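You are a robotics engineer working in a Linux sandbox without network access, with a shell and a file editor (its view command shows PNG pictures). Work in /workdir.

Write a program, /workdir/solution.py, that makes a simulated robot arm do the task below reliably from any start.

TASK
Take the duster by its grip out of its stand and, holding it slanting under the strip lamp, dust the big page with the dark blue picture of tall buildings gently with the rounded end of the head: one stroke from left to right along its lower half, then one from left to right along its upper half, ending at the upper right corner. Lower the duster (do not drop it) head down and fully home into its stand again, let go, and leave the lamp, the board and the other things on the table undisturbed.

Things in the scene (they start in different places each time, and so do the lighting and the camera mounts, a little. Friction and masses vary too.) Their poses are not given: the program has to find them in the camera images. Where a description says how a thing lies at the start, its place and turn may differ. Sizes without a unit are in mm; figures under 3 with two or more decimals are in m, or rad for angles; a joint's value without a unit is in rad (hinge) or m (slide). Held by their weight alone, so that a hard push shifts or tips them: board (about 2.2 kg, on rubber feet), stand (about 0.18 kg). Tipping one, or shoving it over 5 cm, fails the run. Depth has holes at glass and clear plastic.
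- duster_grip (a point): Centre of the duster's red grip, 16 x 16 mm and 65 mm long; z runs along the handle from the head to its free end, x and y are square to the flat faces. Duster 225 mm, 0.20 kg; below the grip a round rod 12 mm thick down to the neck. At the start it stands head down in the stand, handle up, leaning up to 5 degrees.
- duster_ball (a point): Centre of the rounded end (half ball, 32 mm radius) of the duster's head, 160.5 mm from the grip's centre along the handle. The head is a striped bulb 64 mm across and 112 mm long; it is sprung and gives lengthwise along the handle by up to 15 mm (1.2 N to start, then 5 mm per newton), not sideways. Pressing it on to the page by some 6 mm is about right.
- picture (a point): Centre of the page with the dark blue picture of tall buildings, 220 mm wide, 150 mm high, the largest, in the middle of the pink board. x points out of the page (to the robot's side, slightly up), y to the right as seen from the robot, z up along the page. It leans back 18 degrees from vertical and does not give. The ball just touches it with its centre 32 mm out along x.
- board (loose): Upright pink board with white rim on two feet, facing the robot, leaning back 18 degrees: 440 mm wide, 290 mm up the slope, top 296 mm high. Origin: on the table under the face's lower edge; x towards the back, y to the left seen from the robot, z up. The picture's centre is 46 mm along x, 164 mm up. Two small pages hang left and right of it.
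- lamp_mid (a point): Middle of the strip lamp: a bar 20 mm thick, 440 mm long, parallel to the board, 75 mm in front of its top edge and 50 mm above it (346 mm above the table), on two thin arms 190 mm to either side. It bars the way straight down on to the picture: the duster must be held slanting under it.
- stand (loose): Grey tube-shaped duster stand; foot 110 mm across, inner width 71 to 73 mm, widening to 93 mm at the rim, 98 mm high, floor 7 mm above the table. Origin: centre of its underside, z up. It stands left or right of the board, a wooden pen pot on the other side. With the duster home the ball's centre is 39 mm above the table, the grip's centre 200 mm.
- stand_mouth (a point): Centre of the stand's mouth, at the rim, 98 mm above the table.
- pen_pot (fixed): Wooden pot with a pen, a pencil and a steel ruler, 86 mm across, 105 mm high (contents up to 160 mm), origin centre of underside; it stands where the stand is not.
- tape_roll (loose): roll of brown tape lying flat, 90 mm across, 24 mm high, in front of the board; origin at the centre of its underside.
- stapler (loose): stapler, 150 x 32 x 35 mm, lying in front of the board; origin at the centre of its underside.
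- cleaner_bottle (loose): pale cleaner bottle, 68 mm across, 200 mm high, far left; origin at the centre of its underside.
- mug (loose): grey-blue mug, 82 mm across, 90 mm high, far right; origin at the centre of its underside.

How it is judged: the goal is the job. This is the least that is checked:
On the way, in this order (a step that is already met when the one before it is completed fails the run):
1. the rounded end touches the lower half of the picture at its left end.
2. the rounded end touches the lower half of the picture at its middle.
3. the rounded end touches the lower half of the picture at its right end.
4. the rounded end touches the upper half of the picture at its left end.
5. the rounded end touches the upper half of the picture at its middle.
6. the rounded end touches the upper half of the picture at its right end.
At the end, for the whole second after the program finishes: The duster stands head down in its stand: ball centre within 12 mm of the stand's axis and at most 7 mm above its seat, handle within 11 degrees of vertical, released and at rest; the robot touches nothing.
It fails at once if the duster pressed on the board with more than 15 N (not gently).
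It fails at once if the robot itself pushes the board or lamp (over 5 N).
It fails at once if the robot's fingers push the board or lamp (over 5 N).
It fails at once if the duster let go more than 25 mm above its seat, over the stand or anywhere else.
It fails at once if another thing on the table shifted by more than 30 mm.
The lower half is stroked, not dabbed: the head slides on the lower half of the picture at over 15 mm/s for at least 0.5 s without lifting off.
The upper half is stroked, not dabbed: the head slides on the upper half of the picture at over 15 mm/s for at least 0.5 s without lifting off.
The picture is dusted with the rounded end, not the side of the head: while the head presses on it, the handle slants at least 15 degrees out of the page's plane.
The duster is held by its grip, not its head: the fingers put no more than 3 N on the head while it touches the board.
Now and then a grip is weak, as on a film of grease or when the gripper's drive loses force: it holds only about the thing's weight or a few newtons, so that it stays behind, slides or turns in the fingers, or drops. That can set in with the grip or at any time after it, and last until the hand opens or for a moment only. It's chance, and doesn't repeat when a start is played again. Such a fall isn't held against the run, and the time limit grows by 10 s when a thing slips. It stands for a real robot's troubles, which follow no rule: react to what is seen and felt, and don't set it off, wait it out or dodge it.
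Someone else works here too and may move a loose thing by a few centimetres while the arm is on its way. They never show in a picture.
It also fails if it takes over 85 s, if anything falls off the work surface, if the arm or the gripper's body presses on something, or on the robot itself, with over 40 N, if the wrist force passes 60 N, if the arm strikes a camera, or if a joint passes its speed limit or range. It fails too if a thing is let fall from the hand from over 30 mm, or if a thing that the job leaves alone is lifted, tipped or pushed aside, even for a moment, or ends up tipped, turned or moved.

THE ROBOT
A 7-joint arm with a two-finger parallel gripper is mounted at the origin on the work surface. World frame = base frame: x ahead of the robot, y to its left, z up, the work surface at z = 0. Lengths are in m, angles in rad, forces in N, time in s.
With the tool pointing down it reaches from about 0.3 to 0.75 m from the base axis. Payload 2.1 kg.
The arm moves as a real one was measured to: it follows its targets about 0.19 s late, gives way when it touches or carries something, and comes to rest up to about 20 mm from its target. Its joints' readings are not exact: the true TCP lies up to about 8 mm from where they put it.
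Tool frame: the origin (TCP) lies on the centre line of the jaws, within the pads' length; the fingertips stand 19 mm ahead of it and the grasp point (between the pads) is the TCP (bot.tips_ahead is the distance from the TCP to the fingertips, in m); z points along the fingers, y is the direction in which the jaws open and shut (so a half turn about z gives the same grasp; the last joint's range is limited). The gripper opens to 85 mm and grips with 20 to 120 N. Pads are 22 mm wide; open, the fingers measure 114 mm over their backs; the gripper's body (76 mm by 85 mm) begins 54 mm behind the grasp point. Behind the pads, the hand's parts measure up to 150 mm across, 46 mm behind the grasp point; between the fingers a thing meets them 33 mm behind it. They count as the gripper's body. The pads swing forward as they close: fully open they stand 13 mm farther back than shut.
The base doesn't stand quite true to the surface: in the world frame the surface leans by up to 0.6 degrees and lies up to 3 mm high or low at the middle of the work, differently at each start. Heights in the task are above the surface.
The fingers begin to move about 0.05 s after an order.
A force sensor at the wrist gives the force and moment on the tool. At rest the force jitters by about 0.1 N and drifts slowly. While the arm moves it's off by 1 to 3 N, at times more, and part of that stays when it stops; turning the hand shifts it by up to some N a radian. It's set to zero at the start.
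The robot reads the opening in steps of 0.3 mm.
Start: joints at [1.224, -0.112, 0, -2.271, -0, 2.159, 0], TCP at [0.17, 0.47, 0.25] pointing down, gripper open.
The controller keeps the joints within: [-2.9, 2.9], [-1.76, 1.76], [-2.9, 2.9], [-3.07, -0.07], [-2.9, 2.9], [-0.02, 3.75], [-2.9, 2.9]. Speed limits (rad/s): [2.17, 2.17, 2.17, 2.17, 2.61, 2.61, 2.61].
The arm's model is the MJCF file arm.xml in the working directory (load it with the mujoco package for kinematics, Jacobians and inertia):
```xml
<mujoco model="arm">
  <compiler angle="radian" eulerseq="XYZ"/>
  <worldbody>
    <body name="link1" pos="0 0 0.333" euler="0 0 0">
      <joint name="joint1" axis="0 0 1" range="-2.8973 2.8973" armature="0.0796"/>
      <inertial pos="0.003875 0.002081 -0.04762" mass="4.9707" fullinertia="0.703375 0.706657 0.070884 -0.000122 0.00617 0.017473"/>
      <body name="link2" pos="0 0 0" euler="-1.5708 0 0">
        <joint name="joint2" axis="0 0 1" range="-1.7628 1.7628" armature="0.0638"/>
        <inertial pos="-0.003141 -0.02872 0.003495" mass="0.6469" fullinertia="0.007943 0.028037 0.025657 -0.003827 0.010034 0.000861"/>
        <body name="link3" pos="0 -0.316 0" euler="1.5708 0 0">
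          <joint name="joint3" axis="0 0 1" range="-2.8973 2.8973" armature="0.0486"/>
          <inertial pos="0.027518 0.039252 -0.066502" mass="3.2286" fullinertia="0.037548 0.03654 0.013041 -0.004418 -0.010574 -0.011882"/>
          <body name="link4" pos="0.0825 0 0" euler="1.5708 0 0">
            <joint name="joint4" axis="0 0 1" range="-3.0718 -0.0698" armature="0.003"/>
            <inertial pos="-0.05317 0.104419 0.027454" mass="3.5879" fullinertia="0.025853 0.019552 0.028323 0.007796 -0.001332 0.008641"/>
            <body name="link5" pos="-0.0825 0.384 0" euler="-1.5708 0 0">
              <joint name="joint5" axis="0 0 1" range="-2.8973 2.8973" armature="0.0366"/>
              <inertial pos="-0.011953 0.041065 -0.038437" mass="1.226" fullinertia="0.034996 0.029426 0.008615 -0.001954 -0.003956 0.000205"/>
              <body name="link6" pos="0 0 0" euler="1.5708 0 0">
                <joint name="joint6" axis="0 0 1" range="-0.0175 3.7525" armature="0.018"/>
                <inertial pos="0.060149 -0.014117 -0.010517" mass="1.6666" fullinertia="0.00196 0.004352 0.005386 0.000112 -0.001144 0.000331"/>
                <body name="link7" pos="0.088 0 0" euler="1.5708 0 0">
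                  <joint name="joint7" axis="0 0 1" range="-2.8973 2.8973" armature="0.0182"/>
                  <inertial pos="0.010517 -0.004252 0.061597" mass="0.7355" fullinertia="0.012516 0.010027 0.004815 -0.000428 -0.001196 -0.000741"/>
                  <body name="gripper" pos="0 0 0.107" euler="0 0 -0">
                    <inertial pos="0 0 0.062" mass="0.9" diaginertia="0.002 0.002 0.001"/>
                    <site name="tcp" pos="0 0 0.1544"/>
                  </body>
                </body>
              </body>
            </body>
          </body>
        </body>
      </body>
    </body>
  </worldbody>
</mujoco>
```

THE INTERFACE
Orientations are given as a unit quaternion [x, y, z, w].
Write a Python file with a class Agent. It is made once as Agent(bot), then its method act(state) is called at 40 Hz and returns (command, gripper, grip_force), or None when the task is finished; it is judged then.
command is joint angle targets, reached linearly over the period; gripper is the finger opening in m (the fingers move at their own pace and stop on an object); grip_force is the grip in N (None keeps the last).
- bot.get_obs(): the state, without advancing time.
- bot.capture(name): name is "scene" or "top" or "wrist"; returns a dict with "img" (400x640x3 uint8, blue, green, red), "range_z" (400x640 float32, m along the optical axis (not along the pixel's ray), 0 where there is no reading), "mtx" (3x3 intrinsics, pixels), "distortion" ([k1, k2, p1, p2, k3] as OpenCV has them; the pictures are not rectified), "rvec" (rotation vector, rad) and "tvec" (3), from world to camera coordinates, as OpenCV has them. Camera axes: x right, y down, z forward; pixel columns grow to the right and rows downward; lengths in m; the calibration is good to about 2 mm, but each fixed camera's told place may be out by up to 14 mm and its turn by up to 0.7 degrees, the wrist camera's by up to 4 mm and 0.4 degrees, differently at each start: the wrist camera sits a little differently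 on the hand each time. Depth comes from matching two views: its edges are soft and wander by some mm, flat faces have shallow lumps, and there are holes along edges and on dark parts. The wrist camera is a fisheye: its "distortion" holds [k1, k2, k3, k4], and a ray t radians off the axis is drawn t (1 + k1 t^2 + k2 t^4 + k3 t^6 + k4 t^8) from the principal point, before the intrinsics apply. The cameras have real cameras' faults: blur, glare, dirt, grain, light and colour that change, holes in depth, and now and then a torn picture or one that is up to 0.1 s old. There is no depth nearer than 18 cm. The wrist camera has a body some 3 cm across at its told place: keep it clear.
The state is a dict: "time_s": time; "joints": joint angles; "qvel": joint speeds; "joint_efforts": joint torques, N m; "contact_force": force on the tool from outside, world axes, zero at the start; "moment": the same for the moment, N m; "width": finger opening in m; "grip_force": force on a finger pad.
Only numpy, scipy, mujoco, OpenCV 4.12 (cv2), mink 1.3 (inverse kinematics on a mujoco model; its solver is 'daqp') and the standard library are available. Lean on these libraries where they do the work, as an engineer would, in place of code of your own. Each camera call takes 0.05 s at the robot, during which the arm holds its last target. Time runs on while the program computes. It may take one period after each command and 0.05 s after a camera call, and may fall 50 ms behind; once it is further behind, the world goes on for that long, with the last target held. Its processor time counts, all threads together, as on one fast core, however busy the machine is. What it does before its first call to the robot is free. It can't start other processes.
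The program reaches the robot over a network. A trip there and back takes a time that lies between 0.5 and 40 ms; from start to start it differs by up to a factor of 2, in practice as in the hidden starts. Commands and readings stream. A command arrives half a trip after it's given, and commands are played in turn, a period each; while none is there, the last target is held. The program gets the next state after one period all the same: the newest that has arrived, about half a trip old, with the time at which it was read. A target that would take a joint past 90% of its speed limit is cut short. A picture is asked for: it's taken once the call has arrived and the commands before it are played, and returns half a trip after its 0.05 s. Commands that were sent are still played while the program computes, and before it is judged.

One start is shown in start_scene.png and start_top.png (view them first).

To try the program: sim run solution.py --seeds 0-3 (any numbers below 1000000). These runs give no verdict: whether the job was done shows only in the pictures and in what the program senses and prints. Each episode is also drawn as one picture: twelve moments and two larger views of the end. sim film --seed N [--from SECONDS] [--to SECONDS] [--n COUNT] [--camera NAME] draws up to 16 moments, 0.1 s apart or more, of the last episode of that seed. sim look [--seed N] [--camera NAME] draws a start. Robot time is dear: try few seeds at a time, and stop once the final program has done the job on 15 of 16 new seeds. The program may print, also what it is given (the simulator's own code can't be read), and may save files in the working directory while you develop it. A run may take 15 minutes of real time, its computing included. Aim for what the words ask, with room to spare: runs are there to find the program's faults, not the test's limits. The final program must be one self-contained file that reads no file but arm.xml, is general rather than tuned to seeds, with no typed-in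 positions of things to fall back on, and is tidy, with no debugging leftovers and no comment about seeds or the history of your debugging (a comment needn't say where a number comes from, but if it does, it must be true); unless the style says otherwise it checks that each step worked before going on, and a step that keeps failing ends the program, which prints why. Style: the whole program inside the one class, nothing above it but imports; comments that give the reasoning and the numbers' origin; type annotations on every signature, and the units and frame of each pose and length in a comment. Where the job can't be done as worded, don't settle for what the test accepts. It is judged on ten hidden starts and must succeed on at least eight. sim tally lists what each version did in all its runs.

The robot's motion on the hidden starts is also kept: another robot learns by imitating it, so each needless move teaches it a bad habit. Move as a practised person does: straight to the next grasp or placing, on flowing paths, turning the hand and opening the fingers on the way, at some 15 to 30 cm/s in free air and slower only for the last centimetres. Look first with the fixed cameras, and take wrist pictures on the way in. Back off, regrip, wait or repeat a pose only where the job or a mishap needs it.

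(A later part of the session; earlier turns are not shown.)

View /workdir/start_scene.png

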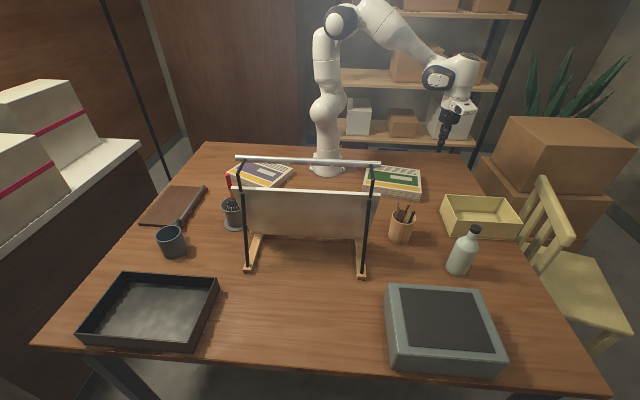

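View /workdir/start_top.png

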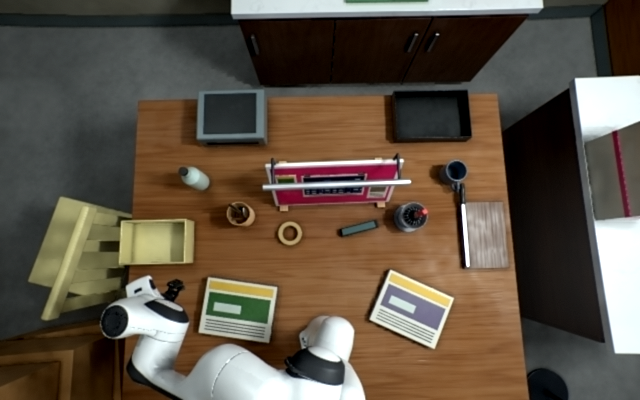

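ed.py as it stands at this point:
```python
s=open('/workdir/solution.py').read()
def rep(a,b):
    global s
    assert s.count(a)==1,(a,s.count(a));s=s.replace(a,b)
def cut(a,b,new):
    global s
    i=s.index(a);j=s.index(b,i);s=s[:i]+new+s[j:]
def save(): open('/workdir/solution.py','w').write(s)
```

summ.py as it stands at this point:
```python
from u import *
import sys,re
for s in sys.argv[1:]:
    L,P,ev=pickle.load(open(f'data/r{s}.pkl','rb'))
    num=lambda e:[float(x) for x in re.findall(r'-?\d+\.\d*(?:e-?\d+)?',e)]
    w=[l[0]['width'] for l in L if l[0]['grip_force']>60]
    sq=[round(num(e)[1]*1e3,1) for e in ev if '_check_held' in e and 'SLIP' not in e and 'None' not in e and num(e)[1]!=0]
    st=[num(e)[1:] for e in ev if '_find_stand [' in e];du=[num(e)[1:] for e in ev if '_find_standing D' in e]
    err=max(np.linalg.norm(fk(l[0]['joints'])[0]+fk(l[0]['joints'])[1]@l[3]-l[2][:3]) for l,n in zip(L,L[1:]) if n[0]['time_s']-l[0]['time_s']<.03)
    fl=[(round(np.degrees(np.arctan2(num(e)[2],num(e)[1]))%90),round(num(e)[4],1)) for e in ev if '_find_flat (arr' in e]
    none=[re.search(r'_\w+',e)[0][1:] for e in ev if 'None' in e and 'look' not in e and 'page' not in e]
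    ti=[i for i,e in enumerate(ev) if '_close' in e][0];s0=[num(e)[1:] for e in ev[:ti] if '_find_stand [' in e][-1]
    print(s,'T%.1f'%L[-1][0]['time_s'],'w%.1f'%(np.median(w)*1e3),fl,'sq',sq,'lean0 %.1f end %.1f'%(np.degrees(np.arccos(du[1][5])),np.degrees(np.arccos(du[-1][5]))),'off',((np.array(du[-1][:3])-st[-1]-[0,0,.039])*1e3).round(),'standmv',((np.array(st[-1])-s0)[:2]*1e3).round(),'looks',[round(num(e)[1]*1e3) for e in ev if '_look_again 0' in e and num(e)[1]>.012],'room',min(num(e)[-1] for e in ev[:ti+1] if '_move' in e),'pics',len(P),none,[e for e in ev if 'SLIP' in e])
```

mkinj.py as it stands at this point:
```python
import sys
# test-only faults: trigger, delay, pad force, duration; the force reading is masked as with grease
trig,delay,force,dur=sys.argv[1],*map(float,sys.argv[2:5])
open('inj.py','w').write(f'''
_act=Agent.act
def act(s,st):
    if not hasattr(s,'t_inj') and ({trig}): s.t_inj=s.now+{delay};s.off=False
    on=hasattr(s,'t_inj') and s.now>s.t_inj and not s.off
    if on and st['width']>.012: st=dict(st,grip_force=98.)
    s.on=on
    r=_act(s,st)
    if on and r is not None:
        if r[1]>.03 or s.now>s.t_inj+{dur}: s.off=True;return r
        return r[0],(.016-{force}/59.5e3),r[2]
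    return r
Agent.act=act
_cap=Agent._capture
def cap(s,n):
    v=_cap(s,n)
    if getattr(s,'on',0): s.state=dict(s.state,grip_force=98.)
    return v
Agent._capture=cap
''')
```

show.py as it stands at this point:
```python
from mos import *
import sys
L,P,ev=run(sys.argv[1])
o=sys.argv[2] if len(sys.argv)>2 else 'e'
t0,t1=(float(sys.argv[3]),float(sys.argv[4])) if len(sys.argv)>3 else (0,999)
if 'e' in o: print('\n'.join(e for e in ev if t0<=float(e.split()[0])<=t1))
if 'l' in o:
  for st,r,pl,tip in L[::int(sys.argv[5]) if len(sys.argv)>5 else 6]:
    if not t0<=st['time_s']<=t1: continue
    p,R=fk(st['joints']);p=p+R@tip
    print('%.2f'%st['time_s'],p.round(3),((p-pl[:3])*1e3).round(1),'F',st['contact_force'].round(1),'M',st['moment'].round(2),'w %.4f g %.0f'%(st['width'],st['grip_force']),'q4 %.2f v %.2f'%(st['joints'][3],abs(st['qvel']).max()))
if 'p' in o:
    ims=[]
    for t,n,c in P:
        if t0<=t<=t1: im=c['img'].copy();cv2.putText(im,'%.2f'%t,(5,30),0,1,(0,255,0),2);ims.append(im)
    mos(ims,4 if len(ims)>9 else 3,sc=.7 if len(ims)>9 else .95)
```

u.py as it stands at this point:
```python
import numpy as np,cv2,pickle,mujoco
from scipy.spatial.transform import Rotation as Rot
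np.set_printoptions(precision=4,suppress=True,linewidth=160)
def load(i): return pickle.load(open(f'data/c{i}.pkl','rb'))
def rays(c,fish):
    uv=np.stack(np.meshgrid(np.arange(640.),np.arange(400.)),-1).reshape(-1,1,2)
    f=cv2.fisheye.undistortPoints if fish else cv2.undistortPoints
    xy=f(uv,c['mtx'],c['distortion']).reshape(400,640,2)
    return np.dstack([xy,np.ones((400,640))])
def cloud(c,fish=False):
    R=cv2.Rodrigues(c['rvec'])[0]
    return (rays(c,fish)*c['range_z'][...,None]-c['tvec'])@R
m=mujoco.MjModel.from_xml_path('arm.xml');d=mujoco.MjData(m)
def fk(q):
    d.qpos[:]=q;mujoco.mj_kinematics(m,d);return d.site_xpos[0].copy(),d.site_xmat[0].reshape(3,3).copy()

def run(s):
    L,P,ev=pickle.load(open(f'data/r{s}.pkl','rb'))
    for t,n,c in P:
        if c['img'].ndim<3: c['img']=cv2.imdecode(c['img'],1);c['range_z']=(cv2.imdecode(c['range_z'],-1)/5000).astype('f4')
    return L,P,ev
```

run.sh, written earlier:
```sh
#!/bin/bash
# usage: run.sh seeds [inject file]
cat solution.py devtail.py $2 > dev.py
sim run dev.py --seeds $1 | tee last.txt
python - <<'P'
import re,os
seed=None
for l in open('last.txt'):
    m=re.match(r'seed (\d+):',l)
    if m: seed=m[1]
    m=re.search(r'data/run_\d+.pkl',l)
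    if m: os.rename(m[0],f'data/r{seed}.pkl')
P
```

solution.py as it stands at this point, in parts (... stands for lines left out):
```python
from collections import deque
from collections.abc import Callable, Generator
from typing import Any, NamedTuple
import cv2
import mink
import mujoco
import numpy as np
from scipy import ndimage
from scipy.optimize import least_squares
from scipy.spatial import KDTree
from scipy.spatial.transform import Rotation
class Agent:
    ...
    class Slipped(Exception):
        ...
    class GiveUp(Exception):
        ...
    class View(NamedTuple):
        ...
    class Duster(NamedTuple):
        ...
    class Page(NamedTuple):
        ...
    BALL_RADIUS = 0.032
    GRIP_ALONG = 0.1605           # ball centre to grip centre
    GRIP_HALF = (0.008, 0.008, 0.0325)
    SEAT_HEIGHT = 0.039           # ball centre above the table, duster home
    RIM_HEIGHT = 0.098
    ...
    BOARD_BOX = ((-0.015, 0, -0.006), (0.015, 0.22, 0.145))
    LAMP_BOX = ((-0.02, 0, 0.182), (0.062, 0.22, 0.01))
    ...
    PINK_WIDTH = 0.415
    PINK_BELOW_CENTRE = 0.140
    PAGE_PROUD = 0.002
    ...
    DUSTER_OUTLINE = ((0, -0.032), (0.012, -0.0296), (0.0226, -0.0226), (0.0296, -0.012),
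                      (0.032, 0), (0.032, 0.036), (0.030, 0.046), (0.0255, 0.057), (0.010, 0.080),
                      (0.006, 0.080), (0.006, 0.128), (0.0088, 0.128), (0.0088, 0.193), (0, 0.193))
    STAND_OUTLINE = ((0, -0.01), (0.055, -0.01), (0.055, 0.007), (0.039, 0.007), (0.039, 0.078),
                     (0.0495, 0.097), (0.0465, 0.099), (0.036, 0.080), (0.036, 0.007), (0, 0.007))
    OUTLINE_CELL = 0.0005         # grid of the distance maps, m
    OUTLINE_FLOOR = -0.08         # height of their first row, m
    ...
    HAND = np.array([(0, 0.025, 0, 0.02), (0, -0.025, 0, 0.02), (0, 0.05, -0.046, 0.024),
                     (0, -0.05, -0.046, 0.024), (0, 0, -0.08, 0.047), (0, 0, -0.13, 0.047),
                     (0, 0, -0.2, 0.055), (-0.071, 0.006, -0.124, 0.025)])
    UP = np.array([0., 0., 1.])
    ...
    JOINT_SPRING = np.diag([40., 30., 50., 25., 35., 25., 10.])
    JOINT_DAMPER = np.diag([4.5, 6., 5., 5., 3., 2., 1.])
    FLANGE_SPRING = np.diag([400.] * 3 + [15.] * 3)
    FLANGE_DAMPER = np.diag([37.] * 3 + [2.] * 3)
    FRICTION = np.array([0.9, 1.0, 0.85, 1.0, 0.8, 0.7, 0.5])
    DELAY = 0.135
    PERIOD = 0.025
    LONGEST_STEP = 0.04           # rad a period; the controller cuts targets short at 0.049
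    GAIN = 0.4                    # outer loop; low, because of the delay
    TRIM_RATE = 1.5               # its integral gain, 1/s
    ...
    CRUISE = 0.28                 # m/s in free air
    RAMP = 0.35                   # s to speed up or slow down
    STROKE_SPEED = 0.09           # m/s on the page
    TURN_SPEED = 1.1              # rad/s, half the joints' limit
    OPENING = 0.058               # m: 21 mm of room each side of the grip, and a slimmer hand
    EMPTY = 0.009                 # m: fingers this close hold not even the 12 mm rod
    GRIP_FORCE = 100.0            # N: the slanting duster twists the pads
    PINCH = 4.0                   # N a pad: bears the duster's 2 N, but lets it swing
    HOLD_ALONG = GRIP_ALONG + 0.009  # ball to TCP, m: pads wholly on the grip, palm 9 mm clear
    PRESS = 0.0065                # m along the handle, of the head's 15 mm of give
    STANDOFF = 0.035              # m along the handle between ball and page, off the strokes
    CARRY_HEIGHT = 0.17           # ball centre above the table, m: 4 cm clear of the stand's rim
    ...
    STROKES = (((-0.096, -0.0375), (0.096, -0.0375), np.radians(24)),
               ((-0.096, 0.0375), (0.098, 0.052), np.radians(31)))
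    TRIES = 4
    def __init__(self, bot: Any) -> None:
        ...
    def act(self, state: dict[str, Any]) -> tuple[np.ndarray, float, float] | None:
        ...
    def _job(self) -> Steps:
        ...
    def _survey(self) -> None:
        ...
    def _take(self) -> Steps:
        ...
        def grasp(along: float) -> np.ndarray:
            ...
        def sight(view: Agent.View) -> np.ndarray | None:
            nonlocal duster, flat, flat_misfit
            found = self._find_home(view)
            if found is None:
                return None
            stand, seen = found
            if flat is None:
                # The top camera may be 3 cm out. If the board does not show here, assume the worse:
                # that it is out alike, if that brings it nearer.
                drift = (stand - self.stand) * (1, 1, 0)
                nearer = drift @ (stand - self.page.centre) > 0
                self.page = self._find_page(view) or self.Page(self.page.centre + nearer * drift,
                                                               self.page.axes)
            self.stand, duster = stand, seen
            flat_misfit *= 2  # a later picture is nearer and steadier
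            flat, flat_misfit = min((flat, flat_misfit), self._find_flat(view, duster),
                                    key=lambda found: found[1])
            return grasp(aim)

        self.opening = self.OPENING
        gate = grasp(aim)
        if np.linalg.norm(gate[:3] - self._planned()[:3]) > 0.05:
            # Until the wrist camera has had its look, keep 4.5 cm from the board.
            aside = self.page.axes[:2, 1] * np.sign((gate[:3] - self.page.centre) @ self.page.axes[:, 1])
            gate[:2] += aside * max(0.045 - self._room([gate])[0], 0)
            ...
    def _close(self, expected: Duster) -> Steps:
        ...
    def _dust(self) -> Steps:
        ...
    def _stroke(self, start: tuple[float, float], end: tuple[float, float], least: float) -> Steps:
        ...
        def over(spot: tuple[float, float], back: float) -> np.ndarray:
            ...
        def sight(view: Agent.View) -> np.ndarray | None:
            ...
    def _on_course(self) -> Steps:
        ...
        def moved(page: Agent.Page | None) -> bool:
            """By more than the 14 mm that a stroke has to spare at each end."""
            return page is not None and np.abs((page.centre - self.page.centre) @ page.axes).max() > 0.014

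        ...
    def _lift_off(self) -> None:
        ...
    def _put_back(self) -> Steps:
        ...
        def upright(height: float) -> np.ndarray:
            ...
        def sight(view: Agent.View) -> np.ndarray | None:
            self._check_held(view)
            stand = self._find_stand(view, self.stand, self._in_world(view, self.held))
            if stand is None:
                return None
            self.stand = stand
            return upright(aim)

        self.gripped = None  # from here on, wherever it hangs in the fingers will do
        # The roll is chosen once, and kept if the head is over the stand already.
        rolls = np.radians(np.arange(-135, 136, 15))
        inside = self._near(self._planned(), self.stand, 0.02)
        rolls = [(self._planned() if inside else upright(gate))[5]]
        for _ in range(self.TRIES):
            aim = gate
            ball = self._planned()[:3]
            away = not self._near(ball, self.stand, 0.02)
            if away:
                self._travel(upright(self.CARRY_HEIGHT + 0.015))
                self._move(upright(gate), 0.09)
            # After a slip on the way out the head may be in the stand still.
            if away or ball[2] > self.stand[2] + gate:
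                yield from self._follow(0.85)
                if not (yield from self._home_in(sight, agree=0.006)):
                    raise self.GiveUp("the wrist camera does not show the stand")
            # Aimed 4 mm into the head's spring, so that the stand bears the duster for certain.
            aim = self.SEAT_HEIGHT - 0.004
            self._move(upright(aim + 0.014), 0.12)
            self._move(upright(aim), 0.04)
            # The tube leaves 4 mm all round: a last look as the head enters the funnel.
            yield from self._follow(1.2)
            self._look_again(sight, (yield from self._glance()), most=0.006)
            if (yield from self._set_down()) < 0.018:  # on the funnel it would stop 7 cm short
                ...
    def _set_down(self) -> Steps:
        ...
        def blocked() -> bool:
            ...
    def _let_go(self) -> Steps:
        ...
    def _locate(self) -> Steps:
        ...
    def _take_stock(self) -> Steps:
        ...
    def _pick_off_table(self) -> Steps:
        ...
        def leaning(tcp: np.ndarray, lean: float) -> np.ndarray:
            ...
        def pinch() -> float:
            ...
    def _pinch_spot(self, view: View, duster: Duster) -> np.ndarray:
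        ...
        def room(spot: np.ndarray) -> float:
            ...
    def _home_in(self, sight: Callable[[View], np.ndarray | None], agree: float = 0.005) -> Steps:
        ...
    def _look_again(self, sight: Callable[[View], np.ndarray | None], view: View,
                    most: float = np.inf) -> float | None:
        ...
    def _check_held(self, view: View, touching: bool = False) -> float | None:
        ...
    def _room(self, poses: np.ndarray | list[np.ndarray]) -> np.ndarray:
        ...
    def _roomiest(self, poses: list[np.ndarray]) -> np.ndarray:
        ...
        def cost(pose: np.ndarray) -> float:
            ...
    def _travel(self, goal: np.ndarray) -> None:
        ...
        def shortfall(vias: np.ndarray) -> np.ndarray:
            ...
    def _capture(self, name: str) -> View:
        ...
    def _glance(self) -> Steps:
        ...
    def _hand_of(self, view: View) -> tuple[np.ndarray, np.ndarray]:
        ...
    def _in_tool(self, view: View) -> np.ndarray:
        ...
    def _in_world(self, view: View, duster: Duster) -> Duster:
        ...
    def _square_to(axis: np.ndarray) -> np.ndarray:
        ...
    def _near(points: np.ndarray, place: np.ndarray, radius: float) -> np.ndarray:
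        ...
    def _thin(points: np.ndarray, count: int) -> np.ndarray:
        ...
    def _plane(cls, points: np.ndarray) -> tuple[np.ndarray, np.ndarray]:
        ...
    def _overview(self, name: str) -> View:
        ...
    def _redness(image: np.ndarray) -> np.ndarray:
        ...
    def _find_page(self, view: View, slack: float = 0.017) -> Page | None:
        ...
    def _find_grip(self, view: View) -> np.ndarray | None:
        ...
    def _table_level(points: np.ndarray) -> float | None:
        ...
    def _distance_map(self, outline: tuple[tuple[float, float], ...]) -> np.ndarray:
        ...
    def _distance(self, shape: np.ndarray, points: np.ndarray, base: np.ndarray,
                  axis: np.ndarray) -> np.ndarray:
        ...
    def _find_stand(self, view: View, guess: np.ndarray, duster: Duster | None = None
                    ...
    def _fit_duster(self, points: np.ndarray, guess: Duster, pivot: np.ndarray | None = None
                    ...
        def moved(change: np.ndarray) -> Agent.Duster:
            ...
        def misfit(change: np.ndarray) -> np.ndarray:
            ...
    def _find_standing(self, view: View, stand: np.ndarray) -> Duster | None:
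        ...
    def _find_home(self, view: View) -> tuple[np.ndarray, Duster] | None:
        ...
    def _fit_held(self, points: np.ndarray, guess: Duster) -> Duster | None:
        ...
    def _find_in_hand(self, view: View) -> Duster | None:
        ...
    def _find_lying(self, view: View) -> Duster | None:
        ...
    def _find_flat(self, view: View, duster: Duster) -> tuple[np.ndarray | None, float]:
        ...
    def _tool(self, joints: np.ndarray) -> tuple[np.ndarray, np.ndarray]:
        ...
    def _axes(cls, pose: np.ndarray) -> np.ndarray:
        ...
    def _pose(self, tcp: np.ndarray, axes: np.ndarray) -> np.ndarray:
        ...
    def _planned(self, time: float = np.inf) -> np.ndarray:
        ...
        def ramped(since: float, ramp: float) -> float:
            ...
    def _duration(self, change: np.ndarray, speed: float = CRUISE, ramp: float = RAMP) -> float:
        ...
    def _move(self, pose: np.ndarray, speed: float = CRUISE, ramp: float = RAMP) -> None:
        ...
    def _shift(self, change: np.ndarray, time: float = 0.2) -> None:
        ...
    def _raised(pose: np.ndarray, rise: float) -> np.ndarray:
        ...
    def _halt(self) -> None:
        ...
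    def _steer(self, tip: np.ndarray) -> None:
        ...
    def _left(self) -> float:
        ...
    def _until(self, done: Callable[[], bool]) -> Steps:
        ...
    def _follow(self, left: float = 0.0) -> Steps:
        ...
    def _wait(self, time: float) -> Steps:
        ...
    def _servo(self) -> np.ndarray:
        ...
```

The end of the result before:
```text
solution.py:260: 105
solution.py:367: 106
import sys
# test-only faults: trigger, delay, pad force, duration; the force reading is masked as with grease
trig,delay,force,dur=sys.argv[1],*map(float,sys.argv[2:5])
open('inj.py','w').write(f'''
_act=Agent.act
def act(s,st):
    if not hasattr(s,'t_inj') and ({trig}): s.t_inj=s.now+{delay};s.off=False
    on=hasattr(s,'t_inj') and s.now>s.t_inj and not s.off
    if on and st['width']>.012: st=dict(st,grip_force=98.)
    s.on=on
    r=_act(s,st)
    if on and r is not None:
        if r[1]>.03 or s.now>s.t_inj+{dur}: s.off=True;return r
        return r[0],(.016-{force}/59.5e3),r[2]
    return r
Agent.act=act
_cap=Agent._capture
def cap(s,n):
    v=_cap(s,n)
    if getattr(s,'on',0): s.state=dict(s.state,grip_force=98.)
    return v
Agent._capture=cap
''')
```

```bash
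cd /workdir && cat > e3.py <<'E'
from ed import *
rep('''< 0.018:  # on the funnel it would stop 7 cm short''','''< 0.018:  # on the funnel it would stop over 5 cm short''')
rep('''            aside = self.page.axes[:2, 1] * np.sign((gate[:3] - self.page.centre) @ self.page.axes[:, 1])
            gate[:2] += aside * max(0.045 - self._room([gate])[0], 0)''','''            right = self.page.axes[:, 1]
            aside = right[:2] * np.sign((gate[:3] - self.page.centre) @ right)
            gate[:2] += aside * max(0.045 - self._room([gate])[0], 0)''')
rep('''            return page is not None and np.abs((page.centre - self.page.centre) @ page.axes).max() > 0.014
''','''            return (page is not None
                    and np.abs((page.centre - self.page.centre) @ page.axes).max() > 0.014)
''')
save()
E
python e3.py
cat > inj2.py <<'E'

_pb=Agent._put_back
def pb(s):
    if not hasattr(s,'fooled'): s.fooled=1; s.stand=s.stand+np.array([-.03,-.03,0])
    return _pb(s)
Agent._put_back=pb
E
./run.sh 28 inj2.py; python summ.py 28; python mkinj.py s.pressing 1.8 -20 .4; ./run.sh 32 inj.py; python show.py 32 e | grep -v -e _find_page -e _check_held -e _look_again | cut -c1-150 | head -90
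```

```text
seed 28: ran (21.11 s, 0.11 s of it while the program computed)
  peaks (forces smoothed over 0.04 s; joint_speed as a share of its limit): {'wrist_N': 7.01, 'joint_speed': 0.54}
  printed:
    data/run_219864905.pkl t=19.7 strokes 2
seed 28 drawn, picture: /workdir/pics/film_43_28.png
1 run
28 T19.6 w14.6 [(40, 0.8), (30, 0.9), (30, 1.3)] sq [3.5, 6.9, 10.8, 4.1, 7.5, 10.3] lean0 0.8 end 5.2 off [-2. -0. -1.] standmv [ 2. -0.] looks [23, 48] room 0.041 pics 25 [] []
seed 32: ran (24.79 s, 0.08 s of it while the program computed)
  peaks (forces smoothed over 0.04 s; joint_speed as a share of its limit): {'wrist_N': 4.98, 'joint_speed': 0.6}
  printed:
    Slip at 8.4 s: the duster has moved in the fingers
    Slip at 20.6 s: the fingers are empty
    Stopped: the fallen duster cannot be found at rest
    data/run_220000022.pkl t=23.4 strokes 0
seed 32 drawn, picture: /workdir/pics/film_44_32.png
1 run
0.17 _find_grip [0.5729 0.37   0.1975]
0.17 == _take
0.17 _move [ 0.5729  0.37    0.3465  0.      0.     -0.0498] room 0.120
0.17 _move [ 0.5729  0.37    0.2715  0.      0.     -0.0498] room 0.117
1.96 _find_stand [0.5863 0.3482 0.0078]
1.96 _find_standing Duster(ball=array([0.5868, 0.3481, 0.0479]), axis=array([-0.0119,  0.0017,  0.9999]))
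1.96 _find_flat (array([0.3436, 0.9391, 0.0024]), np.float64(1.3312915999500272))
2.23 _find_stand [0.5861 0.3473 0.0067]
2.23 _find_standing Duster(ball=array([0.5871, 0.348 , 0.0477]), axis=array([-0.0166,  0.0001,  0.9999]))
2.23 _find_flat (array([0.5   , 0.866 , 0.0082]), np.float64(1.1380049295980037))
2.23 _move [ 0.5843  0.348   0.2171 -0.0086 -0.0142  0.51  ] room 0.130
2.82 _find_stand [0.5842 0.3493 0.0093]
2.82 _find_standing Duster(ball=array([0.5867, 0.3478, 0.0479]), axis=array([-0.015 ,  0.001 ,  0.9999]))
2.82 _find_flat (array([0.4235, 0.9059, 0.0054]), np.float64(0.48136293112983225))
2.82 == _close
4.02 _move [ 0.5867  0.3478  0.1789 -0.0086 -0.0124  0.5983] room 0.134
4.52 == _stroke
4.52 _move [ 0.6388  0.0487  0.1822  0.     -0.6632  0.    ] room 0.028
6.24 _move [ 0.6577  0.0477  0.1448  0.     -0.6632  0.    ] room -0.007
6.24 _move [ 0.652  -0.1465  0.146   0.     -0.6632  0.    ] room -0.007
6.24 _move [ 0.6325 -0.142   0.1729  0.     -0.6632  0.    ] room 0.020
8.36 _find_in_hand Duster(ball=array([-0.0587, -0.0014,  0.1954]), axis=array([ 0.2207,  0.0116, -0.9753]))
8.36 == _take_stock
8.36 _move [ 0.6285 -0.0668  0.1553  0.     -0.6632  0.    ] room 0.048
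9.26 == _locate
9.26 _move [ 0.4751 -0.0505  0.38    0.      0.      0.    ] room 0.145
10.90 _find_lying Duster(ball=array([0.557 , 0.0202, 0.0473]), axis=array([-0.9832,  0.0097, -0.1821]))
11.22 _find_lying Duster(ball=array([0.5569, 0.0202, 0.0473]), axis=array([-0.9835,  0.012 , -0.1803]))
11.22 == _pick_off_table
11.22 _move [ 0.399   0.0221  0.1284  0.      0.     -0.0676] room 0.195
12.67 _pinch_spot [0.3834 0.0288 0.0269]
12.67 _move [ 0.3834  0.0288  0.0669  0.      0.     -0.0872] room 0.222
12.67 _move [ 0.3834  0.0288  0.0269  0.      0.     -0.0872] room 0.226
14.57 == _close
14.77 _move [ 0.3834  0.0288  0.0389  0.      0.     -0.0872] room 0.061
17.57 _move [ 0.3889  0.0292  0.31   -0.038  -0.4347 -0.0872] room 0.082
20.62 == _take_stock
21.22 == _locate
21.22 _move [0.359 0.027 0.38  0.    0.    0.   ] room 0.255
22.44 _find_lying Duster(ball=array([0.5406, 0.0249, 0.0473]), axis=array([-0.9827,  0.029 , -0.1828]))
22.76 _find_lying None
22.76 _find_grip None
23.07 _find_lying None
23.07 _find_grip None
23.39 _find_lying None
23.39 _find_grip None
```

```bash
cd /workdir && sim film --seed 32 --from 14.5 --to 24 --n 16 | tail -1; python - <<'E'
from u import *
L,P,ev=run(32)
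for st,r,p,tip in L:
    t=st['time_s']
    if 14.5<t<21 and int(t*40)%4==0: print('%.2f w%.4f cmd%.4f g%.1f'%(t,st['width'],r[1],st['grip_force']),st['contact_force'].round(1),fk(st['joints'])[0].round(3))
E
```

```text
picture: /workdir/pics/part_3_32.png
14.52 w0.0320 cmd0.0320 g0.0 [ 0.  -0.  -0.1] [0.384 0.029 0.028]
14.62 w0.0320 cmd0.0000 g0.0 [-0.5 -0.1 -0.4] [0.384 0.029 0.026]
14.72 w0.0249 cmd0.0000 g0.0 [-0.   0.3 -0.2] [0.384 0.029 0.026]
14.82 w0.0168 cmd0.0000 g97.4 [-0.7  0.   2.9] [0.384 0.029 0.027]
14.92 w0.0168 cmd0.0000 g97.4 [-1.2  0.   2. ] [0.384 0.029 0.027]
15.02 w0.0168 cmd0.0000 g97.4 [-0.6 -0.1 -0.5] [0.384 0.029 0.027]
15.12 w0.0168 cmd0.0000 g97.5 [-0.4  0.3 -0.9] [0.385 0.029 0.028]
15.22 w0.0168 cmd0.0000 g97.5 [-0.2  0.4 -1.5] [0.385 0.029 0.031]
15.32 w0.0168 cmd0.0000 g97.6 [ 0.2  0.2 -1.9] [0.384 0.029 0.034]
15.42 w0.0168 cmd0.0000 g97.6 [ 0.1  0.1 -1.7] [0.384 0.029 0.036]
15.52 w0.0168 cmd0.0175 g97.6 [-0.2 -0.1 -1.6] [0.384 0.029 0.038]
15.62 w0.0177 cmd0.0183 g74.0 [-0.   0.1 -1.8] [0.385 0.029 0.038]
15.72 w0.0183 cmd0.0189 g56.2 [-0.3  0.  -2.3] [0.385 0.029 0.038]
15.82 w0.0190 cmd0.0194 g44.5 [-0.2  0.3 -1.9] [0.385 0.029 0.038]
15.92 w0.0196 cmd0.0197 g36.1 [-0.3  0.1 -2.2] [0.385 0.029 0.038]
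16.02 w0.0199 cmd0.0200 g29.8 [-0.2  0.  -2.3] [0.385 0.029 0.038]
16.12 w0.0202 cmd0.0202 g25.0 [-0.3 -0.1 -2.2] [0.385 0.029 0.038]
16.22 w0.0202 cmd0.0204 g21.3 [-0.1  0.1 -2.1] [0.385 0.029 0.038]
16.32 w0.0205 cmd0.0206 g18.2 [-0.2  0.2 -1.9] [0.385 0.029 0.038]
16.42 w0.0205 cmd0.0207 g15.0 [-0.1  0.1 -1.7] [0.385 0.029 0.038]
16.52 w0.0208 cmd0.0208 g13.2 [-0.1  0.1 -1.6] [0.385 0.029 0.038]
16.62 w0.0208 cmd0.0209 g11.8 [-0.2  0.2 -1.3] [0.385 0.029 0.038]
16.72 w0.0208 cmd0.0209 g10.7 [ 0.1  0.3 -1.4] [0.385 0.029 0.038]
16.82 w0.0208 cmd0.0210 g9.7 [-0.1  0.1 -1.3] [0.385 0.029 0.038]
16.92 w0.0211 cmd0.0211 g8.9 [-0.3  0.3 -1.3] [0.385 0.029 0.038]
17.02 w0.0211 cmd0.0211 g8.2 [-0.3 -0.1 -1.3] [0.385 0.029 0.038]
17.12 w0.0211 cmd0.0211 g7.6 [-0.1  0.2 -1.2] [0.385 0.029 0.038]
17.22 w0.0211 cmd0.0212 g7.1 [-0.2  0.2 -1.1] [0.385 0.029 0.038]
17.32 w0.0211 cmd0.0212 g6.7 [-0.1  0.2 -1.1] [0.385 0.029 0.039]
17.42 w0.0211 cmd0.0212 g6.4 [ 0.   0.1 -1.2] [0.385 0.029 0.039]
17.52 w0.0211 cmd0.0212 g6.1 [ 0.2  0.2 -1.2] [0.385 0.029 0.039]
17.62 w0.0211 cmd0.0213 g5.8 [ 0.1 -0.2 -1. ] [0.385 0.029 0.039]
17.72 w0.0211 cmd0.0213 g5.5 [ 0. -0. -1.] [0.385 0.029 0.039]
17.82 w0.0215 cmd0.0213 g5.3 [ 0.3  0.2 -1.3] [0.384 0.029 0.039]
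17.92 w0.0215 cmd0.0213 g4.9 [ 0.3 -0.1 -1.8] [0.383 0.029 0.042]
18.02 w0.0215 cmd0.0213 g4.3 [-0.  -0.8 -1.3] [0.382 0.028 0.047]
18.12 w0.0215 cmd0.0213 g3.5 [-0.3  0.4 -1.8] [0.382 0.029 0.055]
18.22 w0.0215 cmd0.0213 g2.6 [-1.5  0.9 -1.4] [0.382 0.029 0.066]
18.32 w0.0215 cmd0.0212 g1.3 [-0.4 -0.3 -1.5] [0.383 0.029 0.078]
18.42 w0.0211 cmd0.0211 g0.0 [-0.6 -0.5 -1.3] [0.383 0.029 0.09 ]
18.52 w0.0211 cmd0.0209 g0.0 [-0.2 -0.7  0.2] [0.384 0.029 0.102]
18.62 w0.0208 cmd0.0207 g0.0 [ 0.6  0.1 -0.2] [0.385 0.028 0.114]
18.72 w0.0208 cmd0.0206 g0.0 [ 0.1  0.3 -0.3] [0.385 0.028 0.126]
18.82 w0.0205 cmd0.0204 g0.0 [-0.6 -0.2  0.7] [0.385 0.028 0.138]
18.92 w0.0205 cmd0.0203 g0.0 [ 0.3 -0.8 -0.9] [0.385 0.028 0.149]
19.02 w0.0202 cmd0.0201 g0.0 [-0.1  0.4 -1.4] [0.385 0.028 0.161]
19.12 w0.0202 cmd0.0199 g0.0 [ 0.4  0.6 -0.6] [0.385 0.028 0.173]
19.22 w0.0199 cmd0.0198 g0.0 [0.1 1.2 0.1] [0.386 0.028 0.185]
19.32 w0.0199 cmd0.0196 g0.0 [-1.   0.1  0. ] [0.386 0.029 0.197]
19.42 w0.0196 cmd0.0195 g0.0 [-0.   0.4  0.1] [0.387 0.029 0.209]
19.52 w0.0196 cmd0.0193 g0.0 [-0.2 -0.3  0.3] [0.387 0.029 0.221]
19.62 w0.0193 cmd0.0191 g0.0 [ 0.4 -0.   0.6] [0.387 0.029 0.233]
19.72 w0.0193 cmd0.0190 g0.0 [-0.2 -0.6 -0.8] [0.386 0.029 0.244]
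19.82 w0.0190 cmd0.0188 g0.0 [-2.2 -0.3 -0. ] [0.386 0.029 0.256]
19.92 w0.0190 cmd0.0187 g0.0 [-0.9 -0.2  0.8] [0.387 0.029 0.268]
20.02 w0.0187 cmd0.0185 g0.0 [-0.1 -0.3  0.9] [0.387 0.029 0.281]
20.12 w0.0187 cmd0.0183 g0.0 [ 0.2 -0.4  0.6] [0.388 0.029 0.292]
20.22 w0.0183 cmd0.0182 g0.0 [-1.  -0.2  0.3] [0.388 0.029 0.301]
20.32 w0.0183 cmd0.0180 g0.0 [-0.2  0.2  0.9] [0.388 0.029 0.307]
20.42 w0.0180 cmd0.0179 g0.0 [ 0.2 -0.5  0.6] [0.388 0.029 0.31 ]
20.52 w0.0180 cmd0.0000 g0.0 [-0.5 -0.   0. ] [0.388 0.029 0.31 ]
20.62 w0.0072 cmd0.0000 g0.0 [-0.5 -0.1 -0.1] [0.388 0.029 0.31 ]
20.72 w0.0000 cmd0.0000 g0.0 [-0.4 -0.1  0.2] [0.388 0.029 0.31 ]
20.82 w0.0000 cmd0.0580 g0.0 [-0.3  0.1  0. ] [0.388 0.029 0.31 ]
20.92 w0.0006 cmd0.0580 g0.0 [-0.3 -0.2 -0.2] [0.388 0.029 0.309]
```

View /workdir/pics/part_3_32.png

```bash
cd /workdir && python show.py 32 p 12 24 1; ls -la m.png; cat t9.py | head -30
```

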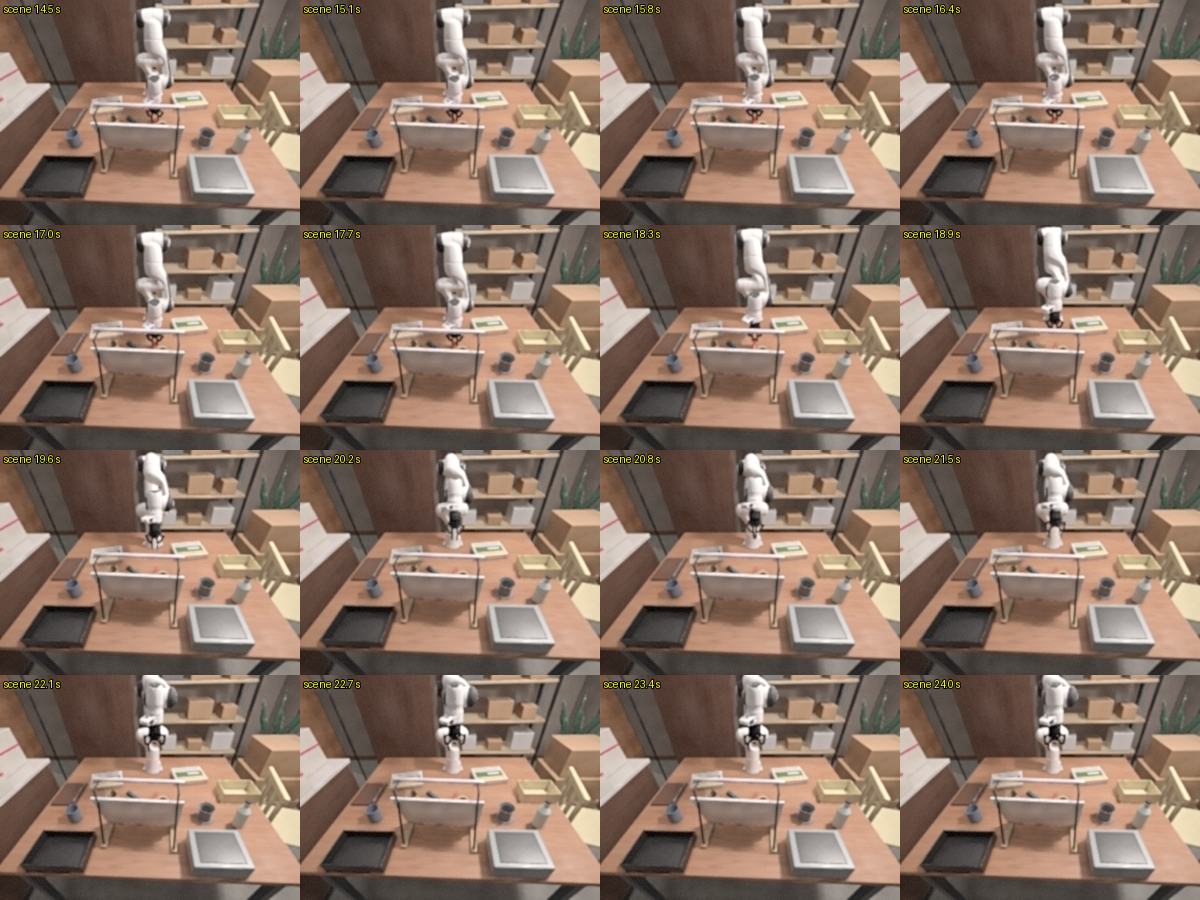

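```text
-rw-r--r-- 1 agent agent 1472766 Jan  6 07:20 m.png
from t3 import *
import sys
for s in sys.argv[1:]:
    L,P,ev=run(s);o=[];ref=None;Ts=[]
    for t,n,c in P[2:]:
        e=[e for e in ev if abs(float(e.split()[0])-t-.09)<.04 and '_check_held' in e]
        if not e or any(abs(float(x.split()[0])-t-.09)<.04 and '_find_stand' in x for x in ev): continue
        b.c=c;v=a._capture('wrist');T=time.process_time();p=a._find_page(v);Ts.append(time.process_time()-T)
        touch=e[0].split()[2] not in('0.0',)
        if not touch: ref=p or ref;o.append('.' if p else 'x')
        else: o.append(str(((p.centre-ref.centre)@ref.axes*1e3).round().astype(int)) if p else 'NONE')
    print(s,' '.join(o),round(max(Ts),3))
```

View /workdir/m.png

```bash
cd /workdir && cat t3.py | head -20; python - <<'E'
from u import *
L,P,ev=run(6)
print([e[:90] for e in ev if 'pinch' in e or 'lying' in e or '==' in e])
t0=[float(e.split()[0]) for e in ev if 'pinch' in e][0]
for st,r,p,tip in L:
    t=st['time_s']
    if t0+1.8<t<t0+8 and int(t*40)%6==0: print('%.2f w%.4f cmd%.4f g%.1f'%(t,st['width'],r[1],st['grip_force']),st['contact_force'].round(1),fk(st['joints'])[0].round(3))
E
```

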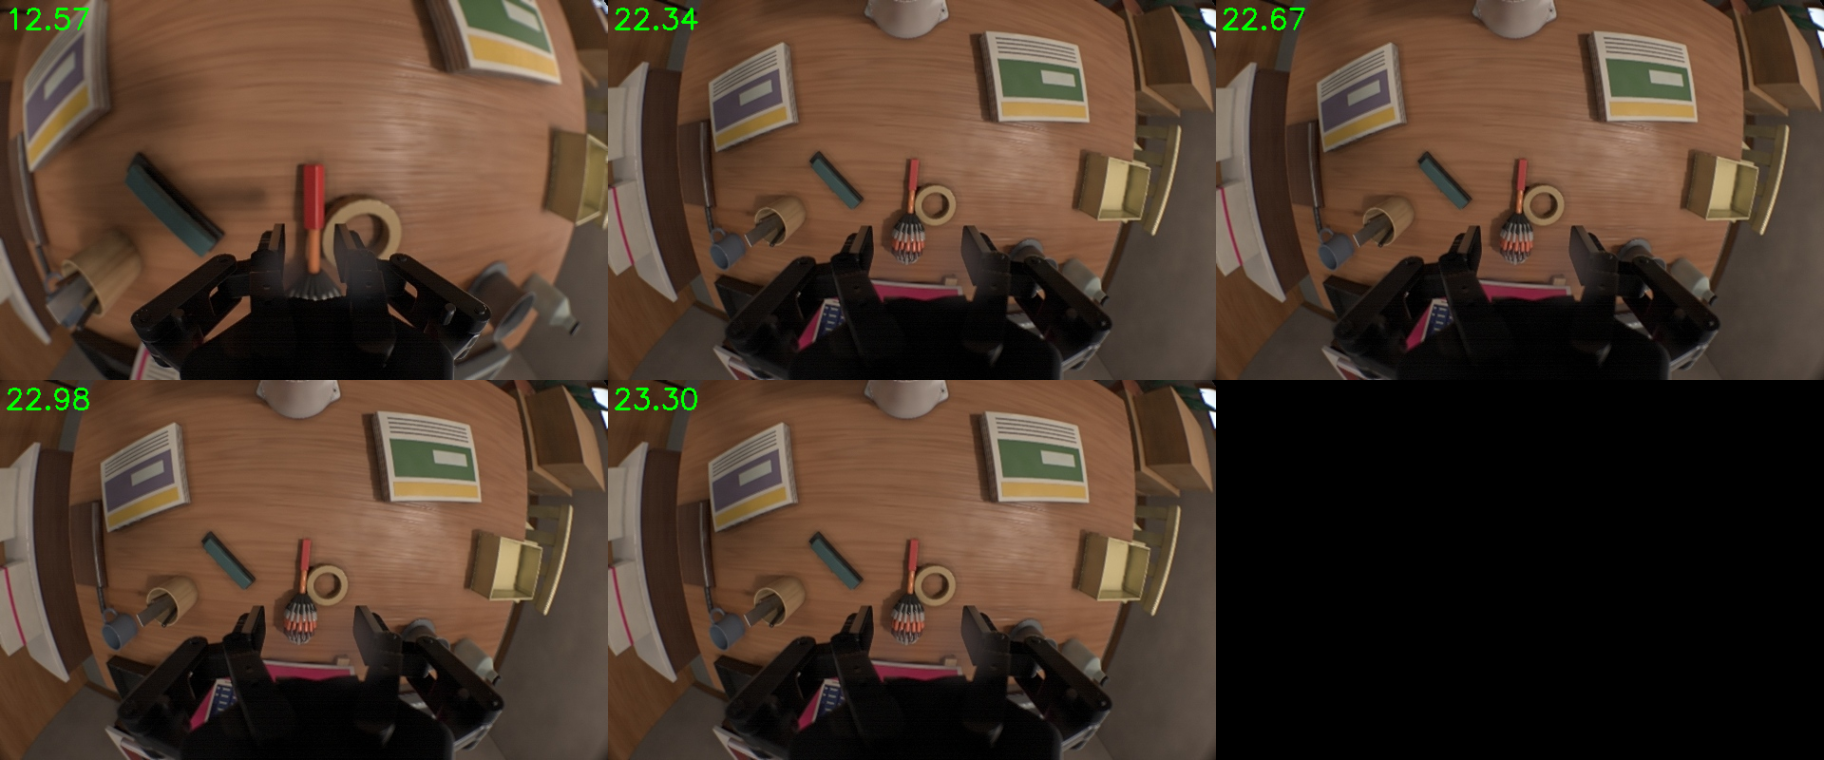

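```text
from mos import *
import solution,time
class FB:
    def get_obs(s): return dict(time_s=0,joints=np.array([1.224,-.112,0,-2.271,0,2.159,0]),width=.085)
    def capture(s,n): return s.c
class A(solution.Agent):
    def _job(s): yield
b=FB();a=A(b)
if __name__=='__main__':
  for i in range(8):
    b.c=load(i)['top'];t=time.process_time();v=a._overview();a.page=a._find_page(v,.03);print(i,a.page.centre,a.page.axes[:,0],a.page.axes[:,1],a._find_upright_grip(v),round(time.process_time()-t,3))
  L,P=pickle.load(open('data/ex4.pkl','rb'))
  for k in range(2,24):
    b.c=P[k];T=[time.process_time()];v=a._capture('wrist');T.append(time.process_time());pg=a._find_page(v,.012);T.append(time.process_time())
    st=a._find_stand(v,np.array([.44,-.29,0]));T.append(time.process_time());du=fl=None
    if st is not None: du=a._find_standing(v,st)
    T.append(time.process_time())
    if du: fl=a._find_flat(v,du)
    T.append(time.process_time())
    print(k,pg and pg.centre,st,du and du.ball,du and du.axis,None if fl is None else (np.degrees(np.arctan2(fl[1],fl[0])).round()%90,np.round([min(a.dbg[0]),max(a.dbg[0])],2)),(np.diff(T)*1e3).round())
['0.15 == _take', '2.48 == _close', '4.09 == _stroke', '6.98 == _take_stock', '8.08 == _locate', '9.72 _find_lying Duster(ball=array([ 0.5356, -0.0051,  0.0511]), axis=array([-0.9532, -0.2', '10.02 _find_lying Duster(ball=array([ 0.5357, -0.0066,  0.0515]), axis=array([-0.9545, -0.', '10.02 == _pick_off_table', '11.45 _pinch_spot [ 0.3876 -0.0315  0.0313]', '13.32 == _close', '18.18 == _put_back', '21.63 == _let_go', '22.48 == _locate', '22.58 == _take', '23.46 == _close', '25.14 == _stroke', '29.18 == _stroke', '33.09 == _put_back', '36.71 == _let_go', '37.53 == _locate']
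13.35 w0.0320 cmd0.0000 g0.0 [ 0.2 -0.5 -0.3] [ 0.388 -0.033  0.032]
13.50 w0.0187 cmd0.0000 g0.6 [ 0.2 -1.8  0.4] [ 0.388 -0.033  0.032]
13.65 w0.0134 cmd0.0000 g98.5 [ 0.4 -0.9  0.5] [ 0.388 -0.033  0.032]
13.80 w0.0134 cmd0.0000 g98.4 [-0.2 -0.7 -1.2] [ 0.388 -0.033  0.032]
13.95 w0.0134 cmd0.0000 g98.2 [-0.1 -0.3 -2.5] [ 0.388 -0.033  0.034]
14.10 w0.0134 cmd0.0000 g98.3 [-0.4 -0.2 -2. ] [ 0.388 -0.032  0.038]
14.25 w0.0134 cmd0.0136 g98.3 [ 0.1 -0.4 -1.8] [ 0.389 -0.032  0.042]
14.40 w0.0143 cmd0.0149 g69.6 [ 0.3 -0.2 -1.8] [ 0.389 -0.032  0.043]
14.55 w0.0152 cmd0.0155 g28.1 [ 0.1 -0.2 -1.9] [ 0.389 -0.032  0.043]
14.70 w0.0156 cmd0.0157 g15.3 [ 0.2 -0.2 -1.8] [ 0.389 -0.032  0.043]
14.85 w0.0159 cmd0.0158 g8.0 [-0.1 -0.1 -1.9] [ 0.389 -0.032  0.042]
15.00 w0.0159 cmd0.0158 g5.9 [-0.  -0.2 -1.2] [ 0.389 -0.032  0.043]
15.15 w0.0159 cmd0.0159 g4.9 [ 0.1 -0.  -1.6] [ 0.389 -0.032  0.043]
15.30 w0.0159 cmd0.0159 g4.7 [ 0.3 -0.5 -2. ] [ 0.389 -0.031  0.046]
15.45 w0.0159 cmd0.0159 g4.5 [-0.4  0.  -2.7] [ 0.388 -0.03   0.055]
15.60 w0.0159 cmd0.0159 g4.5 [ 0.8 -0.  -2.7] [ 0.387 -0.03   0.071]
15.75 w0.0159 cmd0.0159 g4.5 [ 0.6 -0.9 -1.5] [ 0.387 -0.029  0.089]
15.90 w0.0159 cmd0.0159 g4.5 [ 0.4  0.1 -3.1] [ 0.387 -0.029  0.106]
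16.05 w0.0159 cmd0.0159 g4.5 [-0.2 -0.1 -1.2] [ 0.387 -0.03   0.123]
16.20 w0.0159 cmd0.0159 g4.6 [ 0.3 -1.6 -1.5] [ 0.387 -0.03   0.141]
16.35 w0.0159 cmd0.0159 g4.8 [ 0.  -0.1 -2. ] [ 0.387 -0.03   0.159]
16.50 w0.0159 cmd0.0159 g5.1 [ 0.   0.4 -2.3] [ 0.387 -0.03   0.177]
16.65 w0.0159 cmd0.0159 g5.3 [ 1.3 -1.6 -1.7] [ 0.387 -0.029  0.195]
16.80 w0.0159 cmd0.0159 g4.8 [ 0.1 -0.1 -2.2] [ 0.386 -0.029  0.212]
16.95 w0.0159 cmd0.0159 g4.6 [ 0.1 -0.6 -1.1] [ 0.386 -0.028  0.23 ]
17.10 w0.0159 cmd0.0159 g4.5 [-0.5 -0.4 -0.7] [ 0.386 -0.029  0.248]
17.25 w0.0159 cmd0.0159 g4.5 [-0.1 -0.  -1.8] [ 0.387 -0.03   0.267]
17.40 w0.0159 cmd0.0159 g4.5 [-0.2  1.3 -2.2] [ 0.387 -0.03   0.284]
17.55 w0.0159 cmd0.0159 g4.5 [ 0.8 -0.1 -2.1] [ 0.387 -0.03   0.299]
17.70 w0.0159 cmd0.0159 g4.5 [ 0.4  0.  -1.9] [ 0.386 -0.03   0.307]
17.85 w0.0159 cmd0.0000 g4.5 [-0.1 -0.1 -2.4] [ 0.386 -0.03   0.308]
18.00 w0.0140 cmd0.0000 g97.5 [ 0.  -0.2 -2. ] [ 0.386 -0.031  0.308]
18.31 w0.0140 cmd0.0000 g97.5 [ 0.1 -0.2 -1.9] [ 0.386 -0.031  0.308]
18.46 w0.0140 cmd0.0000 g97.5 [-1.7 -1.8 -3.1] [ 0.388 -0.029  0.309]
18.61 w0.0140 cmd0.0000 g97.5 [ 0.3 -1.7 -2.6] [ 0.403 -0.006  0.317]
18.76 w0.0140 cmd0.0000 g97.5 [ 0.8  0.3 -1.3] [0.43  0.036 0.328]
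18.91 w0.0140 cmd0.0000 g97.5 [-0.4 -0.9 -1.7] [0.454 0.079 0.334]
19.06 w0.0140 cmd0.0000 g97.5 [-0.5  2.  -1.5] [0.475 0.12  0.339]
19.21 w0.0140 cmd0.0000 g97.5 [-1.7  0.3 -2.7] [0.493 0.158 0.344]
19.36 w0.0140 cmd0.0000 g97.5 [ 0.4 -0.3 -1.8] [0.509 0.193 0.348]
```

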